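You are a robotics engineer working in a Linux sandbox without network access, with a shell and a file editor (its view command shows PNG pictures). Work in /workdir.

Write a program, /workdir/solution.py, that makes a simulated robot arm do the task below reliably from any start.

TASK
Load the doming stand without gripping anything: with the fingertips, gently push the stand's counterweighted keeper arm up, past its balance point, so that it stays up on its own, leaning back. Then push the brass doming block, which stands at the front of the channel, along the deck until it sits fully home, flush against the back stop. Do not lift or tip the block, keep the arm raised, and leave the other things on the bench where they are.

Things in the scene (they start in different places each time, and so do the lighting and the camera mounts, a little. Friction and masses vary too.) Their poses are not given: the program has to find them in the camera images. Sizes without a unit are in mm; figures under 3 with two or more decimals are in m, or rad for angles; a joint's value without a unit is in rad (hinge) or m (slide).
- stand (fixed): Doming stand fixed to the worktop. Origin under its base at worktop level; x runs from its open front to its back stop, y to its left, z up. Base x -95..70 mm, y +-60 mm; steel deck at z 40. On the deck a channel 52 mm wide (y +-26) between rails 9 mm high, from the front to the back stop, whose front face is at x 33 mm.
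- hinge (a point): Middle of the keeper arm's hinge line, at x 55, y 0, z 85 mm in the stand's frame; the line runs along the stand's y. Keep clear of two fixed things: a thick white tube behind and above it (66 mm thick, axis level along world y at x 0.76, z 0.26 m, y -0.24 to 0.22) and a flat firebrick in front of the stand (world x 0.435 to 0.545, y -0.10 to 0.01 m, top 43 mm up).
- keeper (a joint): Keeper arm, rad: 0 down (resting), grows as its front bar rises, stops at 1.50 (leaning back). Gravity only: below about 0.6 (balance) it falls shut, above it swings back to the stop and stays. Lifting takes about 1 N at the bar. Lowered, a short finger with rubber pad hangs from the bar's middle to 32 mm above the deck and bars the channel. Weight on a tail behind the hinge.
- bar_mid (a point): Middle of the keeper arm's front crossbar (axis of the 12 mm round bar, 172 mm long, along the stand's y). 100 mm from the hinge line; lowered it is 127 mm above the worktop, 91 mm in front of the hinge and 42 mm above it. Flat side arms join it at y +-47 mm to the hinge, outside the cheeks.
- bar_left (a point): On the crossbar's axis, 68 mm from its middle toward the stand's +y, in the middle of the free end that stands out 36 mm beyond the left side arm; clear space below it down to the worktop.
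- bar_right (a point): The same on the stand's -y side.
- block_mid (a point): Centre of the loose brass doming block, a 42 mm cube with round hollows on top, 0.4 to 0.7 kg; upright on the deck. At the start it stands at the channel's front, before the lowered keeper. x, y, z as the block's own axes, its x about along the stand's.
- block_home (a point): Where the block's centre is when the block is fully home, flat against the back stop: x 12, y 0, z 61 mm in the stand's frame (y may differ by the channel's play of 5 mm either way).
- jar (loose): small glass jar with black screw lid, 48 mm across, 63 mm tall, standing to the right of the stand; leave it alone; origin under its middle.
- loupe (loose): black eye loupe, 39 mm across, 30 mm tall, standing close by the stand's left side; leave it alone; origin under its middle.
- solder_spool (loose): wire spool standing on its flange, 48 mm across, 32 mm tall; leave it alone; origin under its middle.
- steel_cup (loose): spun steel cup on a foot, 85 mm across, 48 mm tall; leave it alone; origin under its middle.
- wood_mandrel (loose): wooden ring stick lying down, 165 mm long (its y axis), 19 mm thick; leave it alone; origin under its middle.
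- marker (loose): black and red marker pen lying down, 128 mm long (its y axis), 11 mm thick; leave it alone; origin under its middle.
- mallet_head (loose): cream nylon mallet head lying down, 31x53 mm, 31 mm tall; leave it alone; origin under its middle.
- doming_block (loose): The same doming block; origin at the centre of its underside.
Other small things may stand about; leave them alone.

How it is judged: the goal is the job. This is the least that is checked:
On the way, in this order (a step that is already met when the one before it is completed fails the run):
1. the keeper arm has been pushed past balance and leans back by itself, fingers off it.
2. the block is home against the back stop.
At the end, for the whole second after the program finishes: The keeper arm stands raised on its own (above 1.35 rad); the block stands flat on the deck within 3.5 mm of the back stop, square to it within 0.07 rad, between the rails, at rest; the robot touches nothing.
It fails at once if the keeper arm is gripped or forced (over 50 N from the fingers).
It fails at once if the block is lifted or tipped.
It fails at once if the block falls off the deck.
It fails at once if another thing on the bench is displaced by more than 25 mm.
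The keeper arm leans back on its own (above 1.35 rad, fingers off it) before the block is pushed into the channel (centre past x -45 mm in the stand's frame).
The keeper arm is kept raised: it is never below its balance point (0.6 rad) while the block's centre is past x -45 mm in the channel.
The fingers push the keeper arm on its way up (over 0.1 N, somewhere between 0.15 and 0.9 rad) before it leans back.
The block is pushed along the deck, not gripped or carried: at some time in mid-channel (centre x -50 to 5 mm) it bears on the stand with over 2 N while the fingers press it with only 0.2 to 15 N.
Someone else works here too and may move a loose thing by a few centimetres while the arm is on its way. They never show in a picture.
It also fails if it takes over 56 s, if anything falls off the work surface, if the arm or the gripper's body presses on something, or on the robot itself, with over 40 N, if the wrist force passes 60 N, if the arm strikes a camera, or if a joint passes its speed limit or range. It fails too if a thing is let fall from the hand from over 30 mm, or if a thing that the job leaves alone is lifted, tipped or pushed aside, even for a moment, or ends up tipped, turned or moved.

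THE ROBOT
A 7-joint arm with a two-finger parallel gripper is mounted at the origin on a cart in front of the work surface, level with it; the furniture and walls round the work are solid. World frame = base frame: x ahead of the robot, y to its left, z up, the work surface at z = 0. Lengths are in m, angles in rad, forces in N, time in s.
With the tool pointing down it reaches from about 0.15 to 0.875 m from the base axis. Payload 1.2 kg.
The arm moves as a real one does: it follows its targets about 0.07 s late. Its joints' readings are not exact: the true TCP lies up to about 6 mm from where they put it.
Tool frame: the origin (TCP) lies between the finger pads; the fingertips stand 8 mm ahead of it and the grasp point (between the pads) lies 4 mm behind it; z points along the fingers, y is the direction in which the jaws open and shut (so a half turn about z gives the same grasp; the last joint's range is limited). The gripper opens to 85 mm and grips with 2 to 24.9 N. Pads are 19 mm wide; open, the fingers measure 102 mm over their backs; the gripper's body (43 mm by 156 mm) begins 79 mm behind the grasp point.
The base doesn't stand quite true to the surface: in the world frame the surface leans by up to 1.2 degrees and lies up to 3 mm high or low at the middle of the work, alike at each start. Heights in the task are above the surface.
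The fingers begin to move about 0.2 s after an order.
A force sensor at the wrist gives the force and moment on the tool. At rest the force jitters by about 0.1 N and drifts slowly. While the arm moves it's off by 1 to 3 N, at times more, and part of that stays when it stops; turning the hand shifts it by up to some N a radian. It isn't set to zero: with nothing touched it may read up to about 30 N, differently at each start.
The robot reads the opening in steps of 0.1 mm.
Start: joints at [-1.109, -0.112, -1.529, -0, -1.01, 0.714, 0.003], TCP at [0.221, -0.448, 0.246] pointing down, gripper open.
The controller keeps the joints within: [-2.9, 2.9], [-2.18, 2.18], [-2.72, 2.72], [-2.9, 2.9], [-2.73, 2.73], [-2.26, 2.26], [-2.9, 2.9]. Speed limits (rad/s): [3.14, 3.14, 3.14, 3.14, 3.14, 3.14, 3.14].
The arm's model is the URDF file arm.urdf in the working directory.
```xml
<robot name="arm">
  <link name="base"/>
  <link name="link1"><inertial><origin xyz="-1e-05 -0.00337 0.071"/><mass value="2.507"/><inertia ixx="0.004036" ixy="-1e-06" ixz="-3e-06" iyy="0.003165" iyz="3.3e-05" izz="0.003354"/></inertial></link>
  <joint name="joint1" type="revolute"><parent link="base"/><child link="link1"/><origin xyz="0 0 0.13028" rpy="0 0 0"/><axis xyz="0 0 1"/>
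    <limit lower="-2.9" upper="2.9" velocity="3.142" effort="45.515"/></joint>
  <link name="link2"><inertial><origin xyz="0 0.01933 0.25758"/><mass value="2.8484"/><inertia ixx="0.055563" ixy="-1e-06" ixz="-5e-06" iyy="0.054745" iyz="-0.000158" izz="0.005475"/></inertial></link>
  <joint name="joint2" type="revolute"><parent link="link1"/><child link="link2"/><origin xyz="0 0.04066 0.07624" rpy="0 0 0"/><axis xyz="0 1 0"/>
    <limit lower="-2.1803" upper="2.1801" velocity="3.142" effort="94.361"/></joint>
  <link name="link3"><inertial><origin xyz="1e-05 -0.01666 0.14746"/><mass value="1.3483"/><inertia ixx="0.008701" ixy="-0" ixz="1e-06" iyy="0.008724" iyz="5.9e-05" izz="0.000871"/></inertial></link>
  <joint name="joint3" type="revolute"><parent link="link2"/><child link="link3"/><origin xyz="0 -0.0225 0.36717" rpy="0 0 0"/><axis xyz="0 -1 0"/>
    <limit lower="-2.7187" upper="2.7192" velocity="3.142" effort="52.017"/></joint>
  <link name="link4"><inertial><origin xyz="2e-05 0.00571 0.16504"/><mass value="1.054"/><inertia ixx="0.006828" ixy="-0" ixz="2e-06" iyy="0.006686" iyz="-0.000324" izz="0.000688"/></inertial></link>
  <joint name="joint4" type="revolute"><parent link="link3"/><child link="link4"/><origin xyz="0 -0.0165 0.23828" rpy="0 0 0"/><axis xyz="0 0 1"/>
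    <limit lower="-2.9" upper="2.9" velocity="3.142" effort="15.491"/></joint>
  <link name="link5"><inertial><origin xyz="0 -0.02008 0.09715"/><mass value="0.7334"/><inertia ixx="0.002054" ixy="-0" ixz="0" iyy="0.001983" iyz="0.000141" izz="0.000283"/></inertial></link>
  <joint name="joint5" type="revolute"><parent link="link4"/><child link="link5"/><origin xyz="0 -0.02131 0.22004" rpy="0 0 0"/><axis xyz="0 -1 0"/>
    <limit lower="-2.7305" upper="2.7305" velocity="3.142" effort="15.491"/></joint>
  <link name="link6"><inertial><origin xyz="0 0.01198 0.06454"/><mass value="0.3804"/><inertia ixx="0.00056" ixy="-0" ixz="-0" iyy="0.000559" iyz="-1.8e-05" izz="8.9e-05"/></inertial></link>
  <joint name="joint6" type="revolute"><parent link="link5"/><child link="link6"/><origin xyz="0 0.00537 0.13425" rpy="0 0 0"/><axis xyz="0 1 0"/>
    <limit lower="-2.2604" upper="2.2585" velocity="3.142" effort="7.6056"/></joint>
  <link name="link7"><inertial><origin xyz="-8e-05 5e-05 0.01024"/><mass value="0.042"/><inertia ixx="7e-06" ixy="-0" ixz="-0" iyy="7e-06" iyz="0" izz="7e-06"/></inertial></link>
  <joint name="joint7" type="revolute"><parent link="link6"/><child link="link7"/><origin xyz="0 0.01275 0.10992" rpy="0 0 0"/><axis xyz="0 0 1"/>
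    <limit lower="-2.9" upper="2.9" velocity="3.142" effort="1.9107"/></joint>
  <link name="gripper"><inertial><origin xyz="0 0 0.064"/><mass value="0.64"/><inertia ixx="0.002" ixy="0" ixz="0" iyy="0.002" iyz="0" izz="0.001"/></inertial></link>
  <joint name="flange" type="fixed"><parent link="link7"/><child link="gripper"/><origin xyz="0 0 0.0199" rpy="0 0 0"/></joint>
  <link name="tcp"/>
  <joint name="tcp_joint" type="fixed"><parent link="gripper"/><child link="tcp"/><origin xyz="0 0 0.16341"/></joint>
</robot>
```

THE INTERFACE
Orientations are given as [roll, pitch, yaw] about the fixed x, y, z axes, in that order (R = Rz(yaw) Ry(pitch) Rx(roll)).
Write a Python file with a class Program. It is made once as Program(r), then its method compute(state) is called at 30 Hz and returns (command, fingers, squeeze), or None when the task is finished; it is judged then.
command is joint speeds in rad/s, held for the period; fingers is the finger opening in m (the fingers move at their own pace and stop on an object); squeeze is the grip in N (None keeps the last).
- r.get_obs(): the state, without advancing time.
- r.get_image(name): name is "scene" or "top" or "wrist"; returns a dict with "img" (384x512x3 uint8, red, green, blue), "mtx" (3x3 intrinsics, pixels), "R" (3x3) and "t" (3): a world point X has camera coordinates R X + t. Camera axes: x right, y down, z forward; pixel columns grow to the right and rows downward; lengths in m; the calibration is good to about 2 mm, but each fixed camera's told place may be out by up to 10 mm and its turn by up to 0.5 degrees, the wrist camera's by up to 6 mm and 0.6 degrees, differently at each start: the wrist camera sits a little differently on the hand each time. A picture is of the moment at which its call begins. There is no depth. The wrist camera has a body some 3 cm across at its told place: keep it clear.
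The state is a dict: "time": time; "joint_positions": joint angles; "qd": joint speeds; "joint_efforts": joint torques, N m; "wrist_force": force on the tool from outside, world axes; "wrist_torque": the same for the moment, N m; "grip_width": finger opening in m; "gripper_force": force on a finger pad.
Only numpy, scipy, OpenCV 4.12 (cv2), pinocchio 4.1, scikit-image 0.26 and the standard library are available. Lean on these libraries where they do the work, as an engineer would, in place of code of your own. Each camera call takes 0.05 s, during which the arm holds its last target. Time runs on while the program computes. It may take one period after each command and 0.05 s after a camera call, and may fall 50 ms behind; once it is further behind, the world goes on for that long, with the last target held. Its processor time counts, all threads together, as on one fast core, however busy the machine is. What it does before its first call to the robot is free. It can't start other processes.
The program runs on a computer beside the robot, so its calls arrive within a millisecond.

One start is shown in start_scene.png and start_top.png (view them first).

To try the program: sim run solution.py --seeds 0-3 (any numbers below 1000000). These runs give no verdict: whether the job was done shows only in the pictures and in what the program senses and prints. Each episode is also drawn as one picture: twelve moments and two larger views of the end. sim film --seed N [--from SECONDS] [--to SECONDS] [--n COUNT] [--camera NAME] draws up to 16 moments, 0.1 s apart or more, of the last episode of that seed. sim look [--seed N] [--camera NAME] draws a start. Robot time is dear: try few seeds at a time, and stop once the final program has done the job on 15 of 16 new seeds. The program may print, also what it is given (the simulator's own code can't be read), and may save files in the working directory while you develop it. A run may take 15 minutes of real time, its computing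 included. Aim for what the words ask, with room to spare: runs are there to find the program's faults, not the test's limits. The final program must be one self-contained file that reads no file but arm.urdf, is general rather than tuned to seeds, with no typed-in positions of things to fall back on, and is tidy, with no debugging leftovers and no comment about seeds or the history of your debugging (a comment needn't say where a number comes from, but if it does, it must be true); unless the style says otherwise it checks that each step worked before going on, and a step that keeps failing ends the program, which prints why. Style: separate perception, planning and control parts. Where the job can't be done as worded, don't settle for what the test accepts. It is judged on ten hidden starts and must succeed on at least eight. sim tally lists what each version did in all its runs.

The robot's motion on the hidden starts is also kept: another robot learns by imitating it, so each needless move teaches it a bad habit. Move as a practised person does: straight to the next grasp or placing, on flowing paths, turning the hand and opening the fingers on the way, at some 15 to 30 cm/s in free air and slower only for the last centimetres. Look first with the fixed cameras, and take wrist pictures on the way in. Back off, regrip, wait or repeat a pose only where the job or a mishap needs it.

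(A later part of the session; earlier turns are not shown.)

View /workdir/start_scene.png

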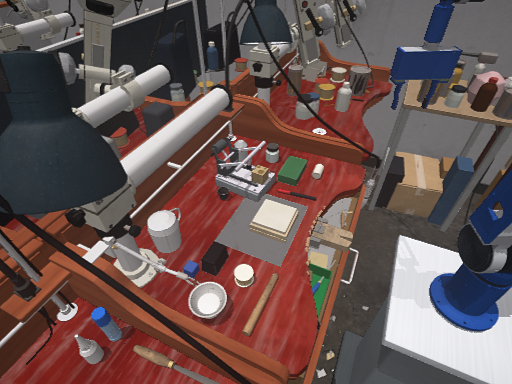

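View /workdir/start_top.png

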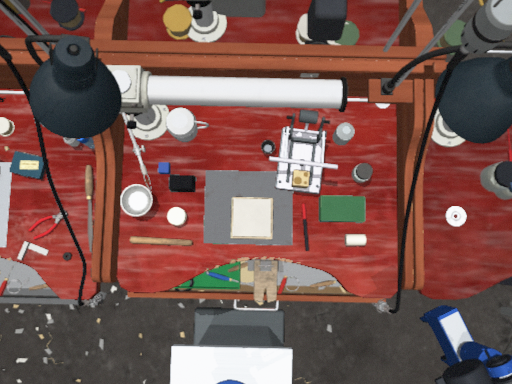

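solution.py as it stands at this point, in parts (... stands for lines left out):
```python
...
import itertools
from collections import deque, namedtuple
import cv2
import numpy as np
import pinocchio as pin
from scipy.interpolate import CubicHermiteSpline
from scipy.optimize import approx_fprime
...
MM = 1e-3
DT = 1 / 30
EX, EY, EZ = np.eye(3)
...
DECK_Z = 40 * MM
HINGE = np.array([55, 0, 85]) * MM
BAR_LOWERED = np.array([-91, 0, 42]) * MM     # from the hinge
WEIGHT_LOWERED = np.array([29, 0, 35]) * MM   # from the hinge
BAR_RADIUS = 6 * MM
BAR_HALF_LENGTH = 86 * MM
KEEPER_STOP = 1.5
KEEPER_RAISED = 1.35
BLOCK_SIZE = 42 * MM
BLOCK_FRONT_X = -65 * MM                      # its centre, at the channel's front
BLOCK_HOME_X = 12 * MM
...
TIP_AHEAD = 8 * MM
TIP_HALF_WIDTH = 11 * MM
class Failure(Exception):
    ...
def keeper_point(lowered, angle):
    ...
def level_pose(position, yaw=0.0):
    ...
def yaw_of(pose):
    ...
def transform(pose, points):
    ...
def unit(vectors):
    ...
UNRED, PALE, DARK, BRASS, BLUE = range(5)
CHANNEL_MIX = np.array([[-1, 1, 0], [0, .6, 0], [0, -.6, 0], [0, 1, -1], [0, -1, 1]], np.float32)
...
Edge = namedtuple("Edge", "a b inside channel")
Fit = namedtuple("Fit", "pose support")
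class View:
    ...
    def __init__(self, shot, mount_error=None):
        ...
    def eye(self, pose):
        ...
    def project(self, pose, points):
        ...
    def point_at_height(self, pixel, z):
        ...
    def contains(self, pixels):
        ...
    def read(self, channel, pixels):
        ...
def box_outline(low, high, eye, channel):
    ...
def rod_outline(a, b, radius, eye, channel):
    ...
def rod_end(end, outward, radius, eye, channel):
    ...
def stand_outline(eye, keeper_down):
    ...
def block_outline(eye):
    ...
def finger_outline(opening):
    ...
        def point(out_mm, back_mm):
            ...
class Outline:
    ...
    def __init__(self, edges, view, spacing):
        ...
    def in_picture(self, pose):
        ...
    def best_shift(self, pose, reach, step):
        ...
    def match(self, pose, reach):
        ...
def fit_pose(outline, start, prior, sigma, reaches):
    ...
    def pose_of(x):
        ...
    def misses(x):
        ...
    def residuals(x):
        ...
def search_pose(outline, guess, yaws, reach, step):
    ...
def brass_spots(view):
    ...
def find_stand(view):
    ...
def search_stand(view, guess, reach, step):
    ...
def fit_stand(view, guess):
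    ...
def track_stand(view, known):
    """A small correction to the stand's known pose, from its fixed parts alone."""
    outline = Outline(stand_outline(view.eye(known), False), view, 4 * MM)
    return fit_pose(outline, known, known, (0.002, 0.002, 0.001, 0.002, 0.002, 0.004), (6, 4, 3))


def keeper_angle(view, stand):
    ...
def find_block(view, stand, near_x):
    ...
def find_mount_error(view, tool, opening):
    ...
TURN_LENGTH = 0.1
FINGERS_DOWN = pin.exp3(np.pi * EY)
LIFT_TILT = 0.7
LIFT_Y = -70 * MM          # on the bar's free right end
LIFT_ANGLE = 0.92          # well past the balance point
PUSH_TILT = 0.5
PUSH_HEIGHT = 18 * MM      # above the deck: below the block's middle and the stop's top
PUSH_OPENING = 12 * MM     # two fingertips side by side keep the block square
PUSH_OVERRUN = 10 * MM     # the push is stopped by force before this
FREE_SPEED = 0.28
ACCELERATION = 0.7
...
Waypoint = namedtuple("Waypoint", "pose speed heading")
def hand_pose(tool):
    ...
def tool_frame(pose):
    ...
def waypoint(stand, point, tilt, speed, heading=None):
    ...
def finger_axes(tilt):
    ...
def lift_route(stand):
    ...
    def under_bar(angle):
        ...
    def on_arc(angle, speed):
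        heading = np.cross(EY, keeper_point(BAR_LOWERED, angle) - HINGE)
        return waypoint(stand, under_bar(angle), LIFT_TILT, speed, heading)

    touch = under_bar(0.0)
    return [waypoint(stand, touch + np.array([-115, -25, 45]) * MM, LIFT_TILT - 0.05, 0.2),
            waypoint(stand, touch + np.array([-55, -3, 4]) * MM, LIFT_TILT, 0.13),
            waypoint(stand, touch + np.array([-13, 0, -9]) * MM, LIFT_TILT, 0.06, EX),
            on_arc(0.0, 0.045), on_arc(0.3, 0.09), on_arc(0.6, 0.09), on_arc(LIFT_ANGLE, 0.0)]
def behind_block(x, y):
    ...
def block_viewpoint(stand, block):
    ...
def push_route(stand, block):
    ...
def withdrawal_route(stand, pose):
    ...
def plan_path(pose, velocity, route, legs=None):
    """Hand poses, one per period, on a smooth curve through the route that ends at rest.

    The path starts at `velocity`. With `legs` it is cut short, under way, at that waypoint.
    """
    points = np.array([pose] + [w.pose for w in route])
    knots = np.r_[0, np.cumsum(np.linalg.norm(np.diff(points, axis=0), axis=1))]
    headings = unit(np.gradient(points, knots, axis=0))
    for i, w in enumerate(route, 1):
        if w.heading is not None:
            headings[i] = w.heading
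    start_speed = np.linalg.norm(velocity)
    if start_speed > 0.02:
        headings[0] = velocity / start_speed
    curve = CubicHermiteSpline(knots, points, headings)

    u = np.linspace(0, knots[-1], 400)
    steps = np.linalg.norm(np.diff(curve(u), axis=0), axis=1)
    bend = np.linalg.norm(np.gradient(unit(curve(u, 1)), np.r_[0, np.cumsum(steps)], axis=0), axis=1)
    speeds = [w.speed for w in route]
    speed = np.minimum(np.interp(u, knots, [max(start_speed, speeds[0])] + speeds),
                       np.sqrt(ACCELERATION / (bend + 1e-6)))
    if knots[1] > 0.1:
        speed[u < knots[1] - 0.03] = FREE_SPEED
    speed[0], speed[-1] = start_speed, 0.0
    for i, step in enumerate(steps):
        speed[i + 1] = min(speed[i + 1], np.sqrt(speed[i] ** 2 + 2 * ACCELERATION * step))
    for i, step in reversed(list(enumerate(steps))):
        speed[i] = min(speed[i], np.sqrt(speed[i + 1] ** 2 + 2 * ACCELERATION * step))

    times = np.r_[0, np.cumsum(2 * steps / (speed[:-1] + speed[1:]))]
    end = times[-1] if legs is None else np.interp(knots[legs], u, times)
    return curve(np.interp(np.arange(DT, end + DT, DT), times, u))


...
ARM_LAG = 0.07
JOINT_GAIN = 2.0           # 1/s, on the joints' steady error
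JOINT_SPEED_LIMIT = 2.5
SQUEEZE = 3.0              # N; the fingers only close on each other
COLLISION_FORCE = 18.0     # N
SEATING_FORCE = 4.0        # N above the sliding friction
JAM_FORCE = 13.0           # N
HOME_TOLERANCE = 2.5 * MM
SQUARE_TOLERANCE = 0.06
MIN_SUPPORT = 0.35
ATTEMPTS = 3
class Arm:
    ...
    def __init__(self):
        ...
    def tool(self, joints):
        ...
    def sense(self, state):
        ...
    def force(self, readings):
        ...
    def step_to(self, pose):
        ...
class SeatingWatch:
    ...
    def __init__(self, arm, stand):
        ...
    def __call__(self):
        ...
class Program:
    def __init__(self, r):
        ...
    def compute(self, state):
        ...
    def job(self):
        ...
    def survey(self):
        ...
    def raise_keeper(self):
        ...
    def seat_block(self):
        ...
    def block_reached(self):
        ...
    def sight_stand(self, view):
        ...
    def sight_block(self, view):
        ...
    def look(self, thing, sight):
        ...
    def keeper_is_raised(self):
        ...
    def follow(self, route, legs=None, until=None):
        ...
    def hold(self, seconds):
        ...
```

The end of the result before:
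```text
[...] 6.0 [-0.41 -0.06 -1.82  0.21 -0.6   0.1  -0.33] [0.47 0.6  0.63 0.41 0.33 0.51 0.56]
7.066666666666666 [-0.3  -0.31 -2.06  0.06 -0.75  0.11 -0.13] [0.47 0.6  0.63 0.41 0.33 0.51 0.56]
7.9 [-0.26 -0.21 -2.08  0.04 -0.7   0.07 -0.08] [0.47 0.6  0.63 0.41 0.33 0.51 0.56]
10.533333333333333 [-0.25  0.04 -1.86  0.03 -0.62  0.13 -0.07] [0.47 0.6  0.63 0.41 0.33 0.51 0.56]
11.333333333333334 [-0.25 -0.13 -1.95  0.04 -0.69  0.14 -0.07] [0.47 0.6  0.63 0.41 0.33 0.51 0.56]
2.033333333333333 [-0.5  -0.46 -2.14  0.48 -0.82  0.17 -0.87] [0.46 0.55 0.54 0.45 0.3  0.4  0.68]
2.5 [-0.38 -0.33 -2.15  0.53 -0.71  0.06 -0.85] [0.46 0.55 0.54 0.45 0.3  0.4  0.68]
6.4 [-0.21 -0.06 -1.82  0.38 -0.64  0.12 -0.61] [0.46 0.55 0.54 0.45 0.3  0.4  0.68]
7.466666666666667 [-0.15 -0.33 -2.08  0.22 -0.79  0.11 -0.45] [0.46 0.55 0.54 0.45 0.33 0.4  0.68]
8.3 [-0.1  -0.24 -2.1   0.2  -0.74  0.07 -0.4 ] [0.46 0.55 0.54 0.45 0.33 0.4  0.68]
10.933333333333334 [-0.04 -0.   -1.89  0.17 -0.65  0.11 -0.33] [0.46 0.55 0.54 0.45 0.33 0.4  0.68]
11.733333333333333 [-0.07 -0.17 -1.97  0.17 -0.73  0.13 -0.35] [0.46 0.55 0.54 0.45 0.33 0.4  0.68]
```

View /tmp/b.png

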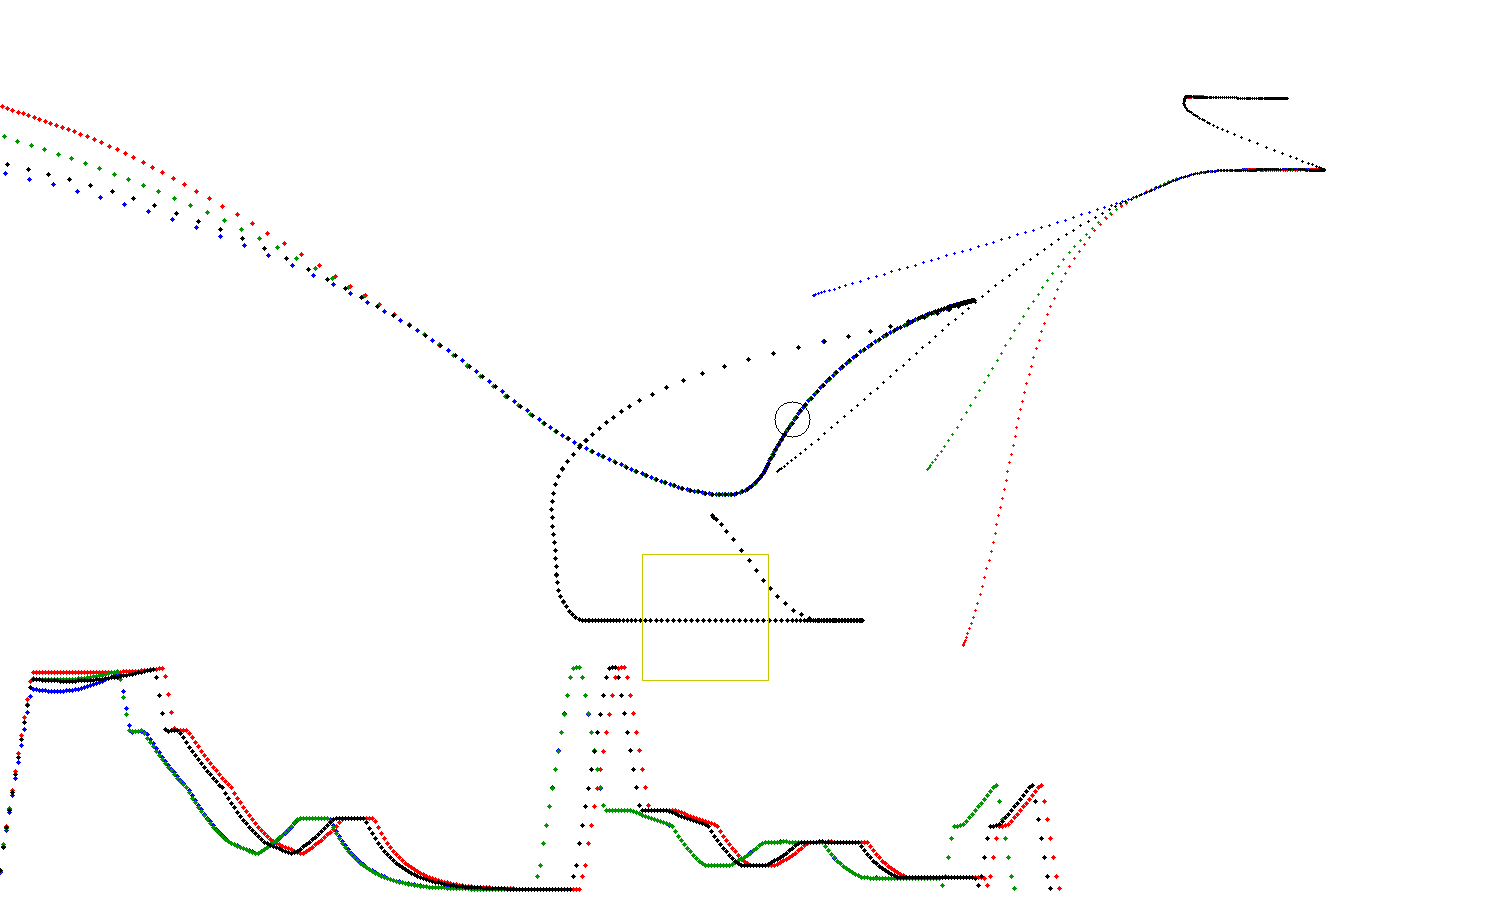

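```bash
cd /workdir; python3 - <<'E'
s=open('solution.py').read()
s=s.replace('on_arc(LIFT_ANGLE, 0.0)','on_arc(LIFT_ANGLE, 0.09)')
a=s.index('    speeds = [w.speed for');b=s.index('    speed[0], speed[-1]')
s=s[:a]+'''    limits = np.array([max(start_speed, route[0].speed) if under_way else FREE_SPEED] + [w.speed for w in route])
    speed = np.sqrt(np.minimum(np.interp(u, knots, limits ** 2), ACCELERATION / (bend + 1e-6)))
'''+s[b:]
s=s.replace('''    if start_speed > 0.02:
''','''    under_way = start_speed > 0.01
    if under_way:
''').replace('(0.002, 0.002, 0.001, 0.002, 0.002, 0.004)','(0.002, 0.002, 0.002, 0.002, 0.002, 0.004)')
open('solution.py','w').write(s)
E
cat > dev/wrap.py <<'E'

import pickle, time
_P=Program
def _ps(T): return np.round(np.r_[T.translation,pin.rpy.matrixToRpy(T.rotation)]*1e3,1)
class _R:
    def __init__(s,r): s.r=r; s.pics=[]
    def get_image(s,n):
        st=s.r.get_obs(); c=s.r.get_image(n); s.pics.append(dict(c,st=st,name=n)); return c
_ka=keeper_angle
def keeper_angle(v,s):
    a=_ka(v,s); print(' keeper',a); return a
class Program(_P):
    def __init__(s,r):
        np.set_printoptions(suppress=True); super().__init__(_R(r)); s.log=[]
    def survey(s):
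        super().survey(); print('id',s.id(),'top',_ps(s.stand),'scene',_ps(s.stand_in_scene),'mount',_ps(s.mount_error))
    def id(s): return int(abs(s.robot.pics[0]["t"][0])*1e7)
    def sight_stand(s,v):
        k=super().sight_stand(v); print(round(s.arm.state['time'],2),'stand',_ps(s.stand),round(k,2)); return k
    def sight_block(s,v):
        b=_ps(s.block);k=super().sight_block(v); print(round(s.arm.state['time'],2),'stand',_ps(s.stand),'block',b[0],_ps(s.block),round(k,2)); return k
    def compute(s,st):
        o=super().compute(st)
        s.log.append((st,s.arm.target.copy(),s.stand.homogeneous if s.stand is not None else None,o))
        if o is None: pickle.dump((s.robot.pics,s.log),open(f'/workdir/data/run_{s.id()}.pkl','wb'))
        return o
E
cat > dev/go.sh <<'E'
cat solution.py dev/wrap.py > dev/logged.py; sim run dev/logged.py --seeds $1
E
sh dev/go.sh 0
```

```text
seed 0: ran (11.02 s)
  peaks (forces smoothed over 0.04 s; joint_speed as a share of its limit): {'wrist_N': 13.5, 'joint_speed': 0.19}
  printed:
    id 267585 top [ 661.9 -132.1    0.     0.     0.  -150. ] scene [ 651.1 -131.6    0.     0.     0.  -150. ] mount [-1.9 -4.5 -2.6  0.6  0.2  7. ]
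    2.02 stand [ 657.6 -124.4   -2.1   21.4   -1.7 -162.9] 0.55
    2.53 stand [ 657.1 -125.9   -1.7   18.1   -0.7 -162.5] 0.58
     keeper 1.5
    5.58 stand [ 656.9 -126.7   -4.7   18.7   -0.8 -165.9] block -65.0 [-64.8   2.4  40.1   0.1   0.2  30.1] 1.0
    9.62 stand [ 656.5 -126.8   -5.3   19.6   -0.6 -166.2] block 12.6 [13.   0.9 40.2 -0.1  0.2 -1.3] 0.9
     keeper 1.5
    The block is -1.0 mm from the back stop and -0.001 rad off square.
    Done: the keeper stands raised and the block is home.
seed 0 drawn, picture: /workdir/pics/film_4_0.png
1 run
```

View /workdir/pics/film_4_0.png

```bash
cd /workdir; cat > dev/t4.py <<'E'
__name__='x';exec(open('dev/t1.py').read())
P,L=pickle.load(open(f'data/run_{sys.argv[1]}.pkl','rb'));F0=L[0][0]['wrist_force'];prev=None
for i,(st,q,S,o) in enumerate(L):
    S=pin.SE3(S);p=S.actInv(fk(st['joint_positions']).translation)*1e3
    if prev is not None and (i%3==0 or float(sys.argv[2])<st['time']<float(sys.argv[3])):print(f"{st['time']:.2f}",S.actInv(fk(q).translation)*1e3,p,S.rotation.T@(st['wrist_force']-F0),round(np.linalg.norm(fk(st['joint_positions']).translation-prev[1])/(st['time']-prev[0])*1e3),round(st['grip_width']*1e3,1))
    prev=st['time'],fk(st['joint_positions']).translation
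E
python3 dev/t4.py 267585 8.1 9.1; sim film --seed 0 --from 2.9 --to 4.9 --n 12 --camera wrist
```

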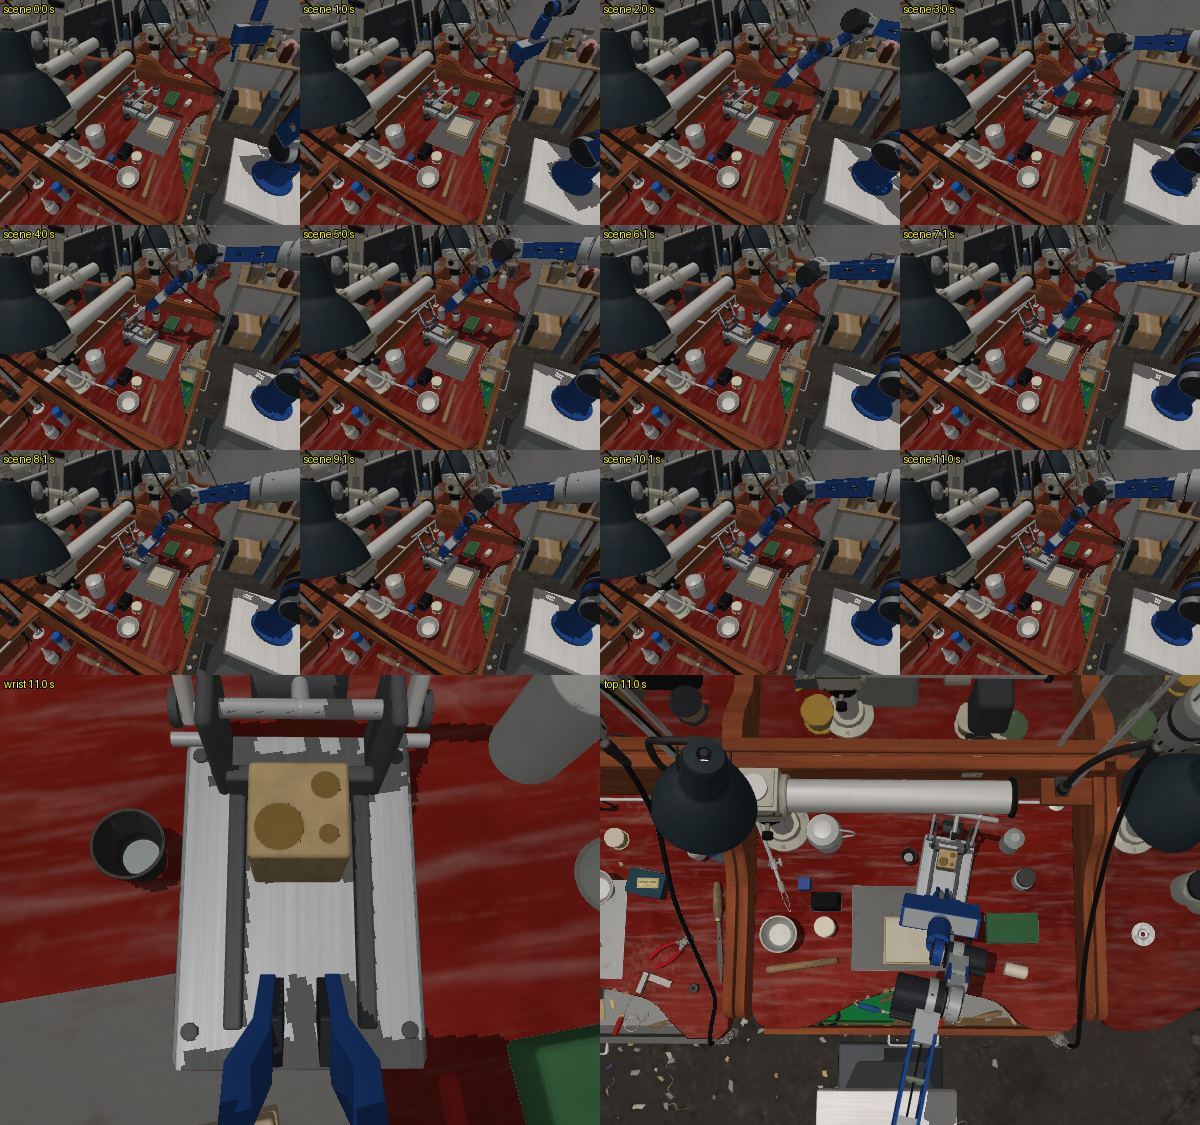

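```text
0.25 [-384.5 -371.7  242.8] [-387.8 -376.2  244.5] [ 0.1  0.1 -0.4] 12 84.6
0.35 [-377.2 -362.2  240.1] [-386.4 -377.   245.2] [-0.3 -0.1  0.8] 8 84.6
0.45 [-366.3 -347.4  236.4] [-378.  -364.5  242.3] [-0.1 -0.3  0.9] 214 76.6
0.55 [-352.6 -327.4  232.2] [-366.  -346.4  237.9] [-0.5  0.6 -1.5] 224 64.2
0.65 [-339.1 -306.7  228.3] [-352.3 -326.   233.6] [-1.1  1.3 -0.1] 267 51.3
0.75 [-326.1 -286.2  224.9] [-336.4 -302.9  229.8] [-1.3 -0.6  0.6] 294 38.3
0.85 [-313.5 -265.9  221.6] [-324.5 -283.3  226.3] [-0.1 -1.3 -0.1] 234 25.3
0.95 [-301.  -246.1  218.3] [-312.3 -263.7  222.9] [-1.  -1.  -1.2] 229 12.3
1.05 [-288.6 -226.7  214.9] [-300.3 -244.5  219.4] [-0.6  0.2  0. ] 228 2.0
1.15 [-276.  -207.9  211.2] [-288.1 -225.8  215.8] [-0.1  0.1 -0.4] 226 0.5
1.25 [-263.3 -189.9  207.1] [-275.8 -207.5  211.9] [-1.1 -0.1 -0.3] 223 0.5
1.35 [-250.1 -172.6  202.4] [-263.4 -190.4  207.5] [-1.4  0.9 -1.9] 208 0.5
1.45 [-236.6 -156.4  197. ] [-251.3 -175.1  202.3] [-0.9 -1.6 -0.6] 212 0.5
1.55 [-222.5 -141.3  190.8] [-237.4 -158.8  196.8] [-1.2  0.5 -0.2] 224 0.5
1.65 [-208.  -127.5  183.8] [-222.8 -142.9  190.4] [-0.7  0.5  0.4] 226 0.5
1.75 [-193.  -115.3  175.8] [-208.  -129.2  184.2] [-1.1  0.5 -0.8] 212 0.5
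1.85 [-177.6 -104.9  167. ] [-192.1 -117.2  176.6] [-0.2 -0.6 -1. ] 216 0.5
1.95 [-162.1  -96.3  157.4] [-176.3 -107.   167. ] [ 0.4 -0.2 -1.2] 210 0.5
2.10 [-140.7  -94.2  151.1] [-151.8 -101.4  157. ] [-2.5 -0.1 -0.7] 141 0.5
2.20 [-129.1  -86.7  139.4] [-138.9 -101.4  151.7] [-1.1 -2.4  0.5] 167 0.5
2.30 [-118.6  -80.2  128.5] [-128.5  -89.3  138.4] [-1.1  0.5 -0.2] 206 0.5
2.40 [-107.7  -75.3  119.5] [-118.2  -80.1  127.1] [-1.  -0.3 -1.5] 154 0.5
2.50 [-96.4 -72.4 113.2] [-107.8  -75.5  117.5] [-0.7 -0.8 -0.8] 148 0.5
2.65 [-85.4 -69.9 107.7] [-98.4 -71.  106.9] [-1.7 -0.3 -0.9] 70 0.5
2.75 [-75.5 -69.7 104.4] [-86.  -71.9 106.3] [-0.3  0.2 -1.3] 120 0.5
2.85 [-66.8 -69.9 102.5] [-75.9 -70.5 103.5] [-0.3 -0.9 -0.5] 101 0.5
2.95 [-59.5 -70.  101.7] [-67.2 -70.7 102.2] [-0.4 -0.2 -0.4] 88 0.5
3.05 [-53.6 -70.  102.4] [-59.1 -71.2 103. ] [-0.6 -0.9 -0.3] 76 0.5
3.15 [-48.9 -70.  105.1] [-53.3 -71.1 104.4] [-0.6 -0.4 -1.2] 54 0.5
3.25 [-45.6 -70.  108.7] [-48.7 -71.  107.3] [-0.6 -0.6 -0.6] 55 0.5
3.35 [-43.4 -70.  112.9] [-45.5 -70.9 111.1] [-0.6 -1.2 -1.7] 43 0.5
3.45 [-40.9 -70.  117.8] [-44.5 -70.9 113.5] [-1.9 -0.6 -1.5] 34 0.5
3.55 [-37.5 -70.  123.4] [-42.3 -70.9 118. ] [-3.2 -0.6 -1.4] 57 0.5
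3.65 [-33.1 -70.  129.5] [-38.2 -71.  124.1] [-4.  -0.2 -1.2] 88 0.5
3.75 [-27.7 -70.  136.1] [-32.1 -71.  131.9] [-2.5 -0.4 -0.8] 98 0.5
3.85 [-21.3 -70.  142.5] [-26.1 -71.  138.8] [-1.5 -0.5 -0.4] 89 0.5
3.95 [-14.4 -70.  148.3] [-19.9 -70.8 144.6] [-1.7 -0.2 -1. ] 83 0.5
4.05 [ -7.  -70.  153.4] [-13.7 -70.6 149.3] [-1.2 -0.5 -0.6] 76 0.5
4.15 [  0.8 -70.  157.9] [ -6.7 -70.2 153.6] [-0.9 -1.  -1. ] 88 0.5
4.25 [  9.  -70.  161.6] [  1.3 -69.7 158. ] [-0.6 -1.1 -0.3] 91 0.5
4.35 [ 17.4 -70.  164.6] [  9.5 -68.4 161.5] [-0.7 -1.  -1.4] 90 0.5
4.45 [ 24.  -70.  166.4] [ 17.9 -66.3 164.2] [-0.5  0.6 -1.3] 90 0.5
4.55 [ 24.2 -69.8 166.3] [ 23.7 -68.7 166. ] [-0.1 -0.2 -1. ] 45 0.5
4.65 [ 18.8 -67.6 164.3] [ 23.4 -69.5 165.5] [-0.5 -0.4 -1.2] 14 0.5
4.75 [  6.9 -63.  160.5] [ 18.9 -69.2 165.3] [-0.2 -1.4  0.1] 81 0.5
4.85 [-11.6 -56.3 155.8] [  4.6 -66.7 160.2] [-0.  -1.2 -1.1] 179 8.2
4.95 [-33.2 -48.7 150.9] [-14.9 -58.4 154.7] [-0.1 -0.3 -0.6] 238 11.6
5.05 [-52.9 -41.6 146. ] [-35.5 -48.  150.3] [-0.8 -1.  -1.1] 229 12.0
5.15 [-70.3 -34.9 140.5] [-53.8 -37.2 146.2] [-2.5 -1.7 -2. ] 205 12.0
5.25 [-85.1 -28.6 133.9] [-70.4 -31.7 140.8] [-0.5 -2.   0.2] 179 12.0
5.35 [-97.  -22.9 126.4] [-85.3 -26.8 133.5] [-0.7 -0.5  0.3] 171 12.0
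5.45 [-105.9  -17.8  118.4] [-97.3 -22.1 125.2] [-1.3 -0.5 -0.2] 140 12.0
5.55 [-112.2  -13.5  110.7] [-105.8  -17.7  117.2] [-1.   0.   0.4] 118 12.0
5.75 [-115.5   -8.4  105.6] [-111.2  -13.9  112.5] [ 0.1 -0.7  0.6] 25 12.0
5.85 [-116.    -4.1   97.3] [-115.5  -13.9  105.4] [-1.6 -2.7 -1. ] 108 12.0
5.95 [-115.2   -0.6   89.1] [-115.1   -4.9   97.6] [ 0.1 -0.9  0.1] 125 12.0
6.05 [-114.3    1.7   80.9] [-114.2    2.6   89. ] [-0.9  0.2 -0.3] 93 12.0
6.15 [-113.9    2.4   72.8] [-113.4    3.8   80.5] [-1.1  0.3  0. ] 87 12.0
6.25 [-111.9    2.4   66. ] [-113.3    3.4   72. ] [-1.5 -0.9 -0.3] 84 12.0
6.35 [-108.4    2.4   61.5] [-111.7    3.1   65.1] [-1.3 -0.6 -0.2] 65 12.0
6.45 [-104.7    2.4   59.8] [-109.5    2.6   59.2] [-0.8 -0.2 -0.7] 68 12.0
6.55 [-101.5    2.4   59.7] [-107.4    2.2   56.2] [-1.7 -1.1 -1.1] 45 12.0
6.65 [-98.4   2.4  59.7] [-101.7    1.7   59.1] [-0.3 -0.5 -0.6] 65 12.0
6.75 [-95.4   2.4  59.7] [-99.1   1.7  59.9] [-3.  -0.1  0.4] 13 12.0
6.85 [-91.8   2.4  59.7] [-95.7   1.4  60.1] [-1.6 -0.4 -0.7] 34 12.0
6.95 [-87.4   2.3  59.7] [-91.8   1.2  60.2] [-2.2 -0.4 -1.1] 44 12.0
7.05 [-82.2   2.1  59.7] [-87.1   1.   60.3] [-2.  -0.8 -1.3] 50 12.0
7.15 [-76.3   2.   59.7] [-81.4   1.   60.6] [-1.8  0.1 -0.8] 60 12.0
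7.25 [-70.3   1.9  59.7] [-75.1   1.3  61. ] [-2.1 -0.2 -2.2] 64 12.0
7.35 [-64.3   1.7  59.7] [-69.1   1.5  61. ] [-1.6 -0.5 -0.9] 59 12.0
7.45 [-58.3   1.5  59.7] [-63.1   1.7  61.1] [-2.3  0.1 -1.2] 59 12.0
7.55 [-52.3   1.4  59.7] [-57.2   1.7  61.1] [-1.7 -0.1 -1. ] 60 12.0
7.65 [-46.3   1.3  59.7] [-51.2   1.6  61.1] [-2.6 -0.7 -0.5] 59 12.0
7.75 [-40.3   1.2  59.7] [-45.3   1.5  61.1] [-2.7 -0.3  0.3] 59 12.0
7.85 [-34.9   1.2  59.7] [-39.4   1.4  61. ] [-2.  -0.2  0.8] 59 12.0
7.95 [-30.6   1.2  59.7] [-34.2   1.4  60.9] [-2.7 -0.3  1.3] 47 12.0
8.05 [-27.5   1.2  59.7] [-30.4   1.3  60.6] [-2.3 -0.   0.7] 33 12.0
8.12 [-26.    1.2  59.7] [-28.8   1.3  60.1] [-2.6 -0.2  1.2] 24 12.0
8.15 [-25.4   1.2  59.7] [-28.1   1.3  59.9] [-2.8 -0.6  1.1] 22 12.0
8.18 [-24.9   1.2  59.7] [-27.4   1.3  59.7] [-2.6 -0.2  1.2] 21 12.0
8.22 [-24.4   1.2  59.7] [-26.8   1.3  59.7] [-2.7 -0.3  1.4] 19 12.0
8.25 [-23.9   1.2  59.7] [-26.2   1.3  59.7] [-2.4 -0.7  1.3] 16 12.0
8.28 [-23.4   1.2  59.7] [-25.8   1.3  59.6] [-2.5 -0.4  1.2] 14 12.0
8.32 [-22.9   1.2  59.7] [-25.3   1.3  59.6] [-2.7 -0.5  1.5] 13 12.0
8.35 [-22.4   1.2  59.7] [-24.9   1.3  59.5] [-2.9 -0.8  1.7] 14 12.0
8.38 [-21.9   1.2  59.7] [-24.4   1.3  59.5] [-2.8 -0.6  1.6] 15 12.0
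8.42 [-21.4   1.2  59.7] [-23.8   1.3  59.5] [-2.8 -0.5  1.5] 16 12.0
8.45 [-20.9   1.2  59.7] [-23.3   1.3  59.5] [-2.9 -0.5  1.5] 17 12.0
8.48 [-20.4   1.2  59.7] [-22.7   1.3  59.5] [-2.6 -0.5  1.5] 16 12.0
8.52 [-19.9   1.2  59.7] [-22.2   1.3  59.5] [-2.9 -0.   1.8] 15 12.0
8.55 [-19.4   1.2  59.7] [-22.2   1.3  59.3] [-4.3 -0.3  3. ] 5 12.0
8.58 [-18.9   1.2  59.7] [-22.1   1.3  59.3] [-5.9 -0.1  4.3] 3 12.0
8.62 [-18.4   1.2  59.7] [-22.    1.3  59.2] [-7.3 -0.5  5.6] 2 12.0
8.65 [-18.4   1.2  59.7] [-22.    1.3  59.2] [-8.8 -0.5  6.9] 2 12.0
8.68 [-18.4   1.2  59.7] [-21.9   1.3  59.2] [-10.2  -0.2   8. ] 2 12.0
8.72 [-18.4   1.2  59.7] [-21.9   1.3  59.2] [-10.7  -0.1   8.5] 1 12.0
8.75 [-18.8   1.2  59.7] [-21.9   1.3  59.2] [-11.   -0.1   8.5] 0 12.0
8.78 [-20.    1.2  59.7] [-21.9   1.3  59.2] [-11.1  -0.    8.6] 0 12.0
8.82 [-21.9   1.2  59.7] [-21.9   1.3  59.2] [-11.3  -0.    8.5] 0 12.0
8.85 [-24.7   1.2  59.7] [-21.9   1.3  59.3] [-9.9 -0.   6. ] 3 12.0
8.88 [-28.1   1.2  59.7] [-22.    1.3  59.5] [-6.4 -0.2  1.9] 6 12.0
8.92 [-31.    1.2  59.8] [-22.3   1.3  59.7] [-2.5 -0.4 -0.9] 9 12.0
8.95 [-33.8   1.2  60. ] [-22.7   1.3  60.4] [-1.  -1.2 -1.1] 25 12.0
8.98 [-36.6   1.2  60.8] [-24.4   1.3  61.2] [-0.4 -0.8  0.4] 58 12.0
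9.02 [-39.5   1.2  62.1] [-27.5   1.5  61.5] [-0.6 -0.6 -0. ] 92 12.0
9.05 [-42.3   1.2  63.9] [-31.3   1.6  61.3] [-1.3 -1.2 -0.4] 116 12.0
9.08 [-45.    1.2  66.2] [-35.4   1.8  61.5] [-1.6 -1.1 -0.4] 121 12.0
9.15 [-50.2   1.2  71.7] [-42.2   1.9  64. ] [-0.6 -0.3 -0.7] 107 12.0
9.25 [-57.7   1.2  81.7] [-49.9   1.7  72.6] [-0.7 -0.5 -0.6] 122 12.0
9.35 [-64.8   1.2  91. ] [-57.1   1.5  83.4] [-0.4 -0.4 -0.8] 133 12.0
9.45 [-68.3   1.2  94.6] [-63.4   1.4  92.7] [-0.9 -0.3  0.5] 94 12.0
9.55 [-68.4   1.2  94.7] [-67.1   1.3  95.3] [-0.9 -0.4 -0.5] 25 12.0
picture: /workdir/pics/part_0_0.png
```

View /workdir/pics/part_0_0.png

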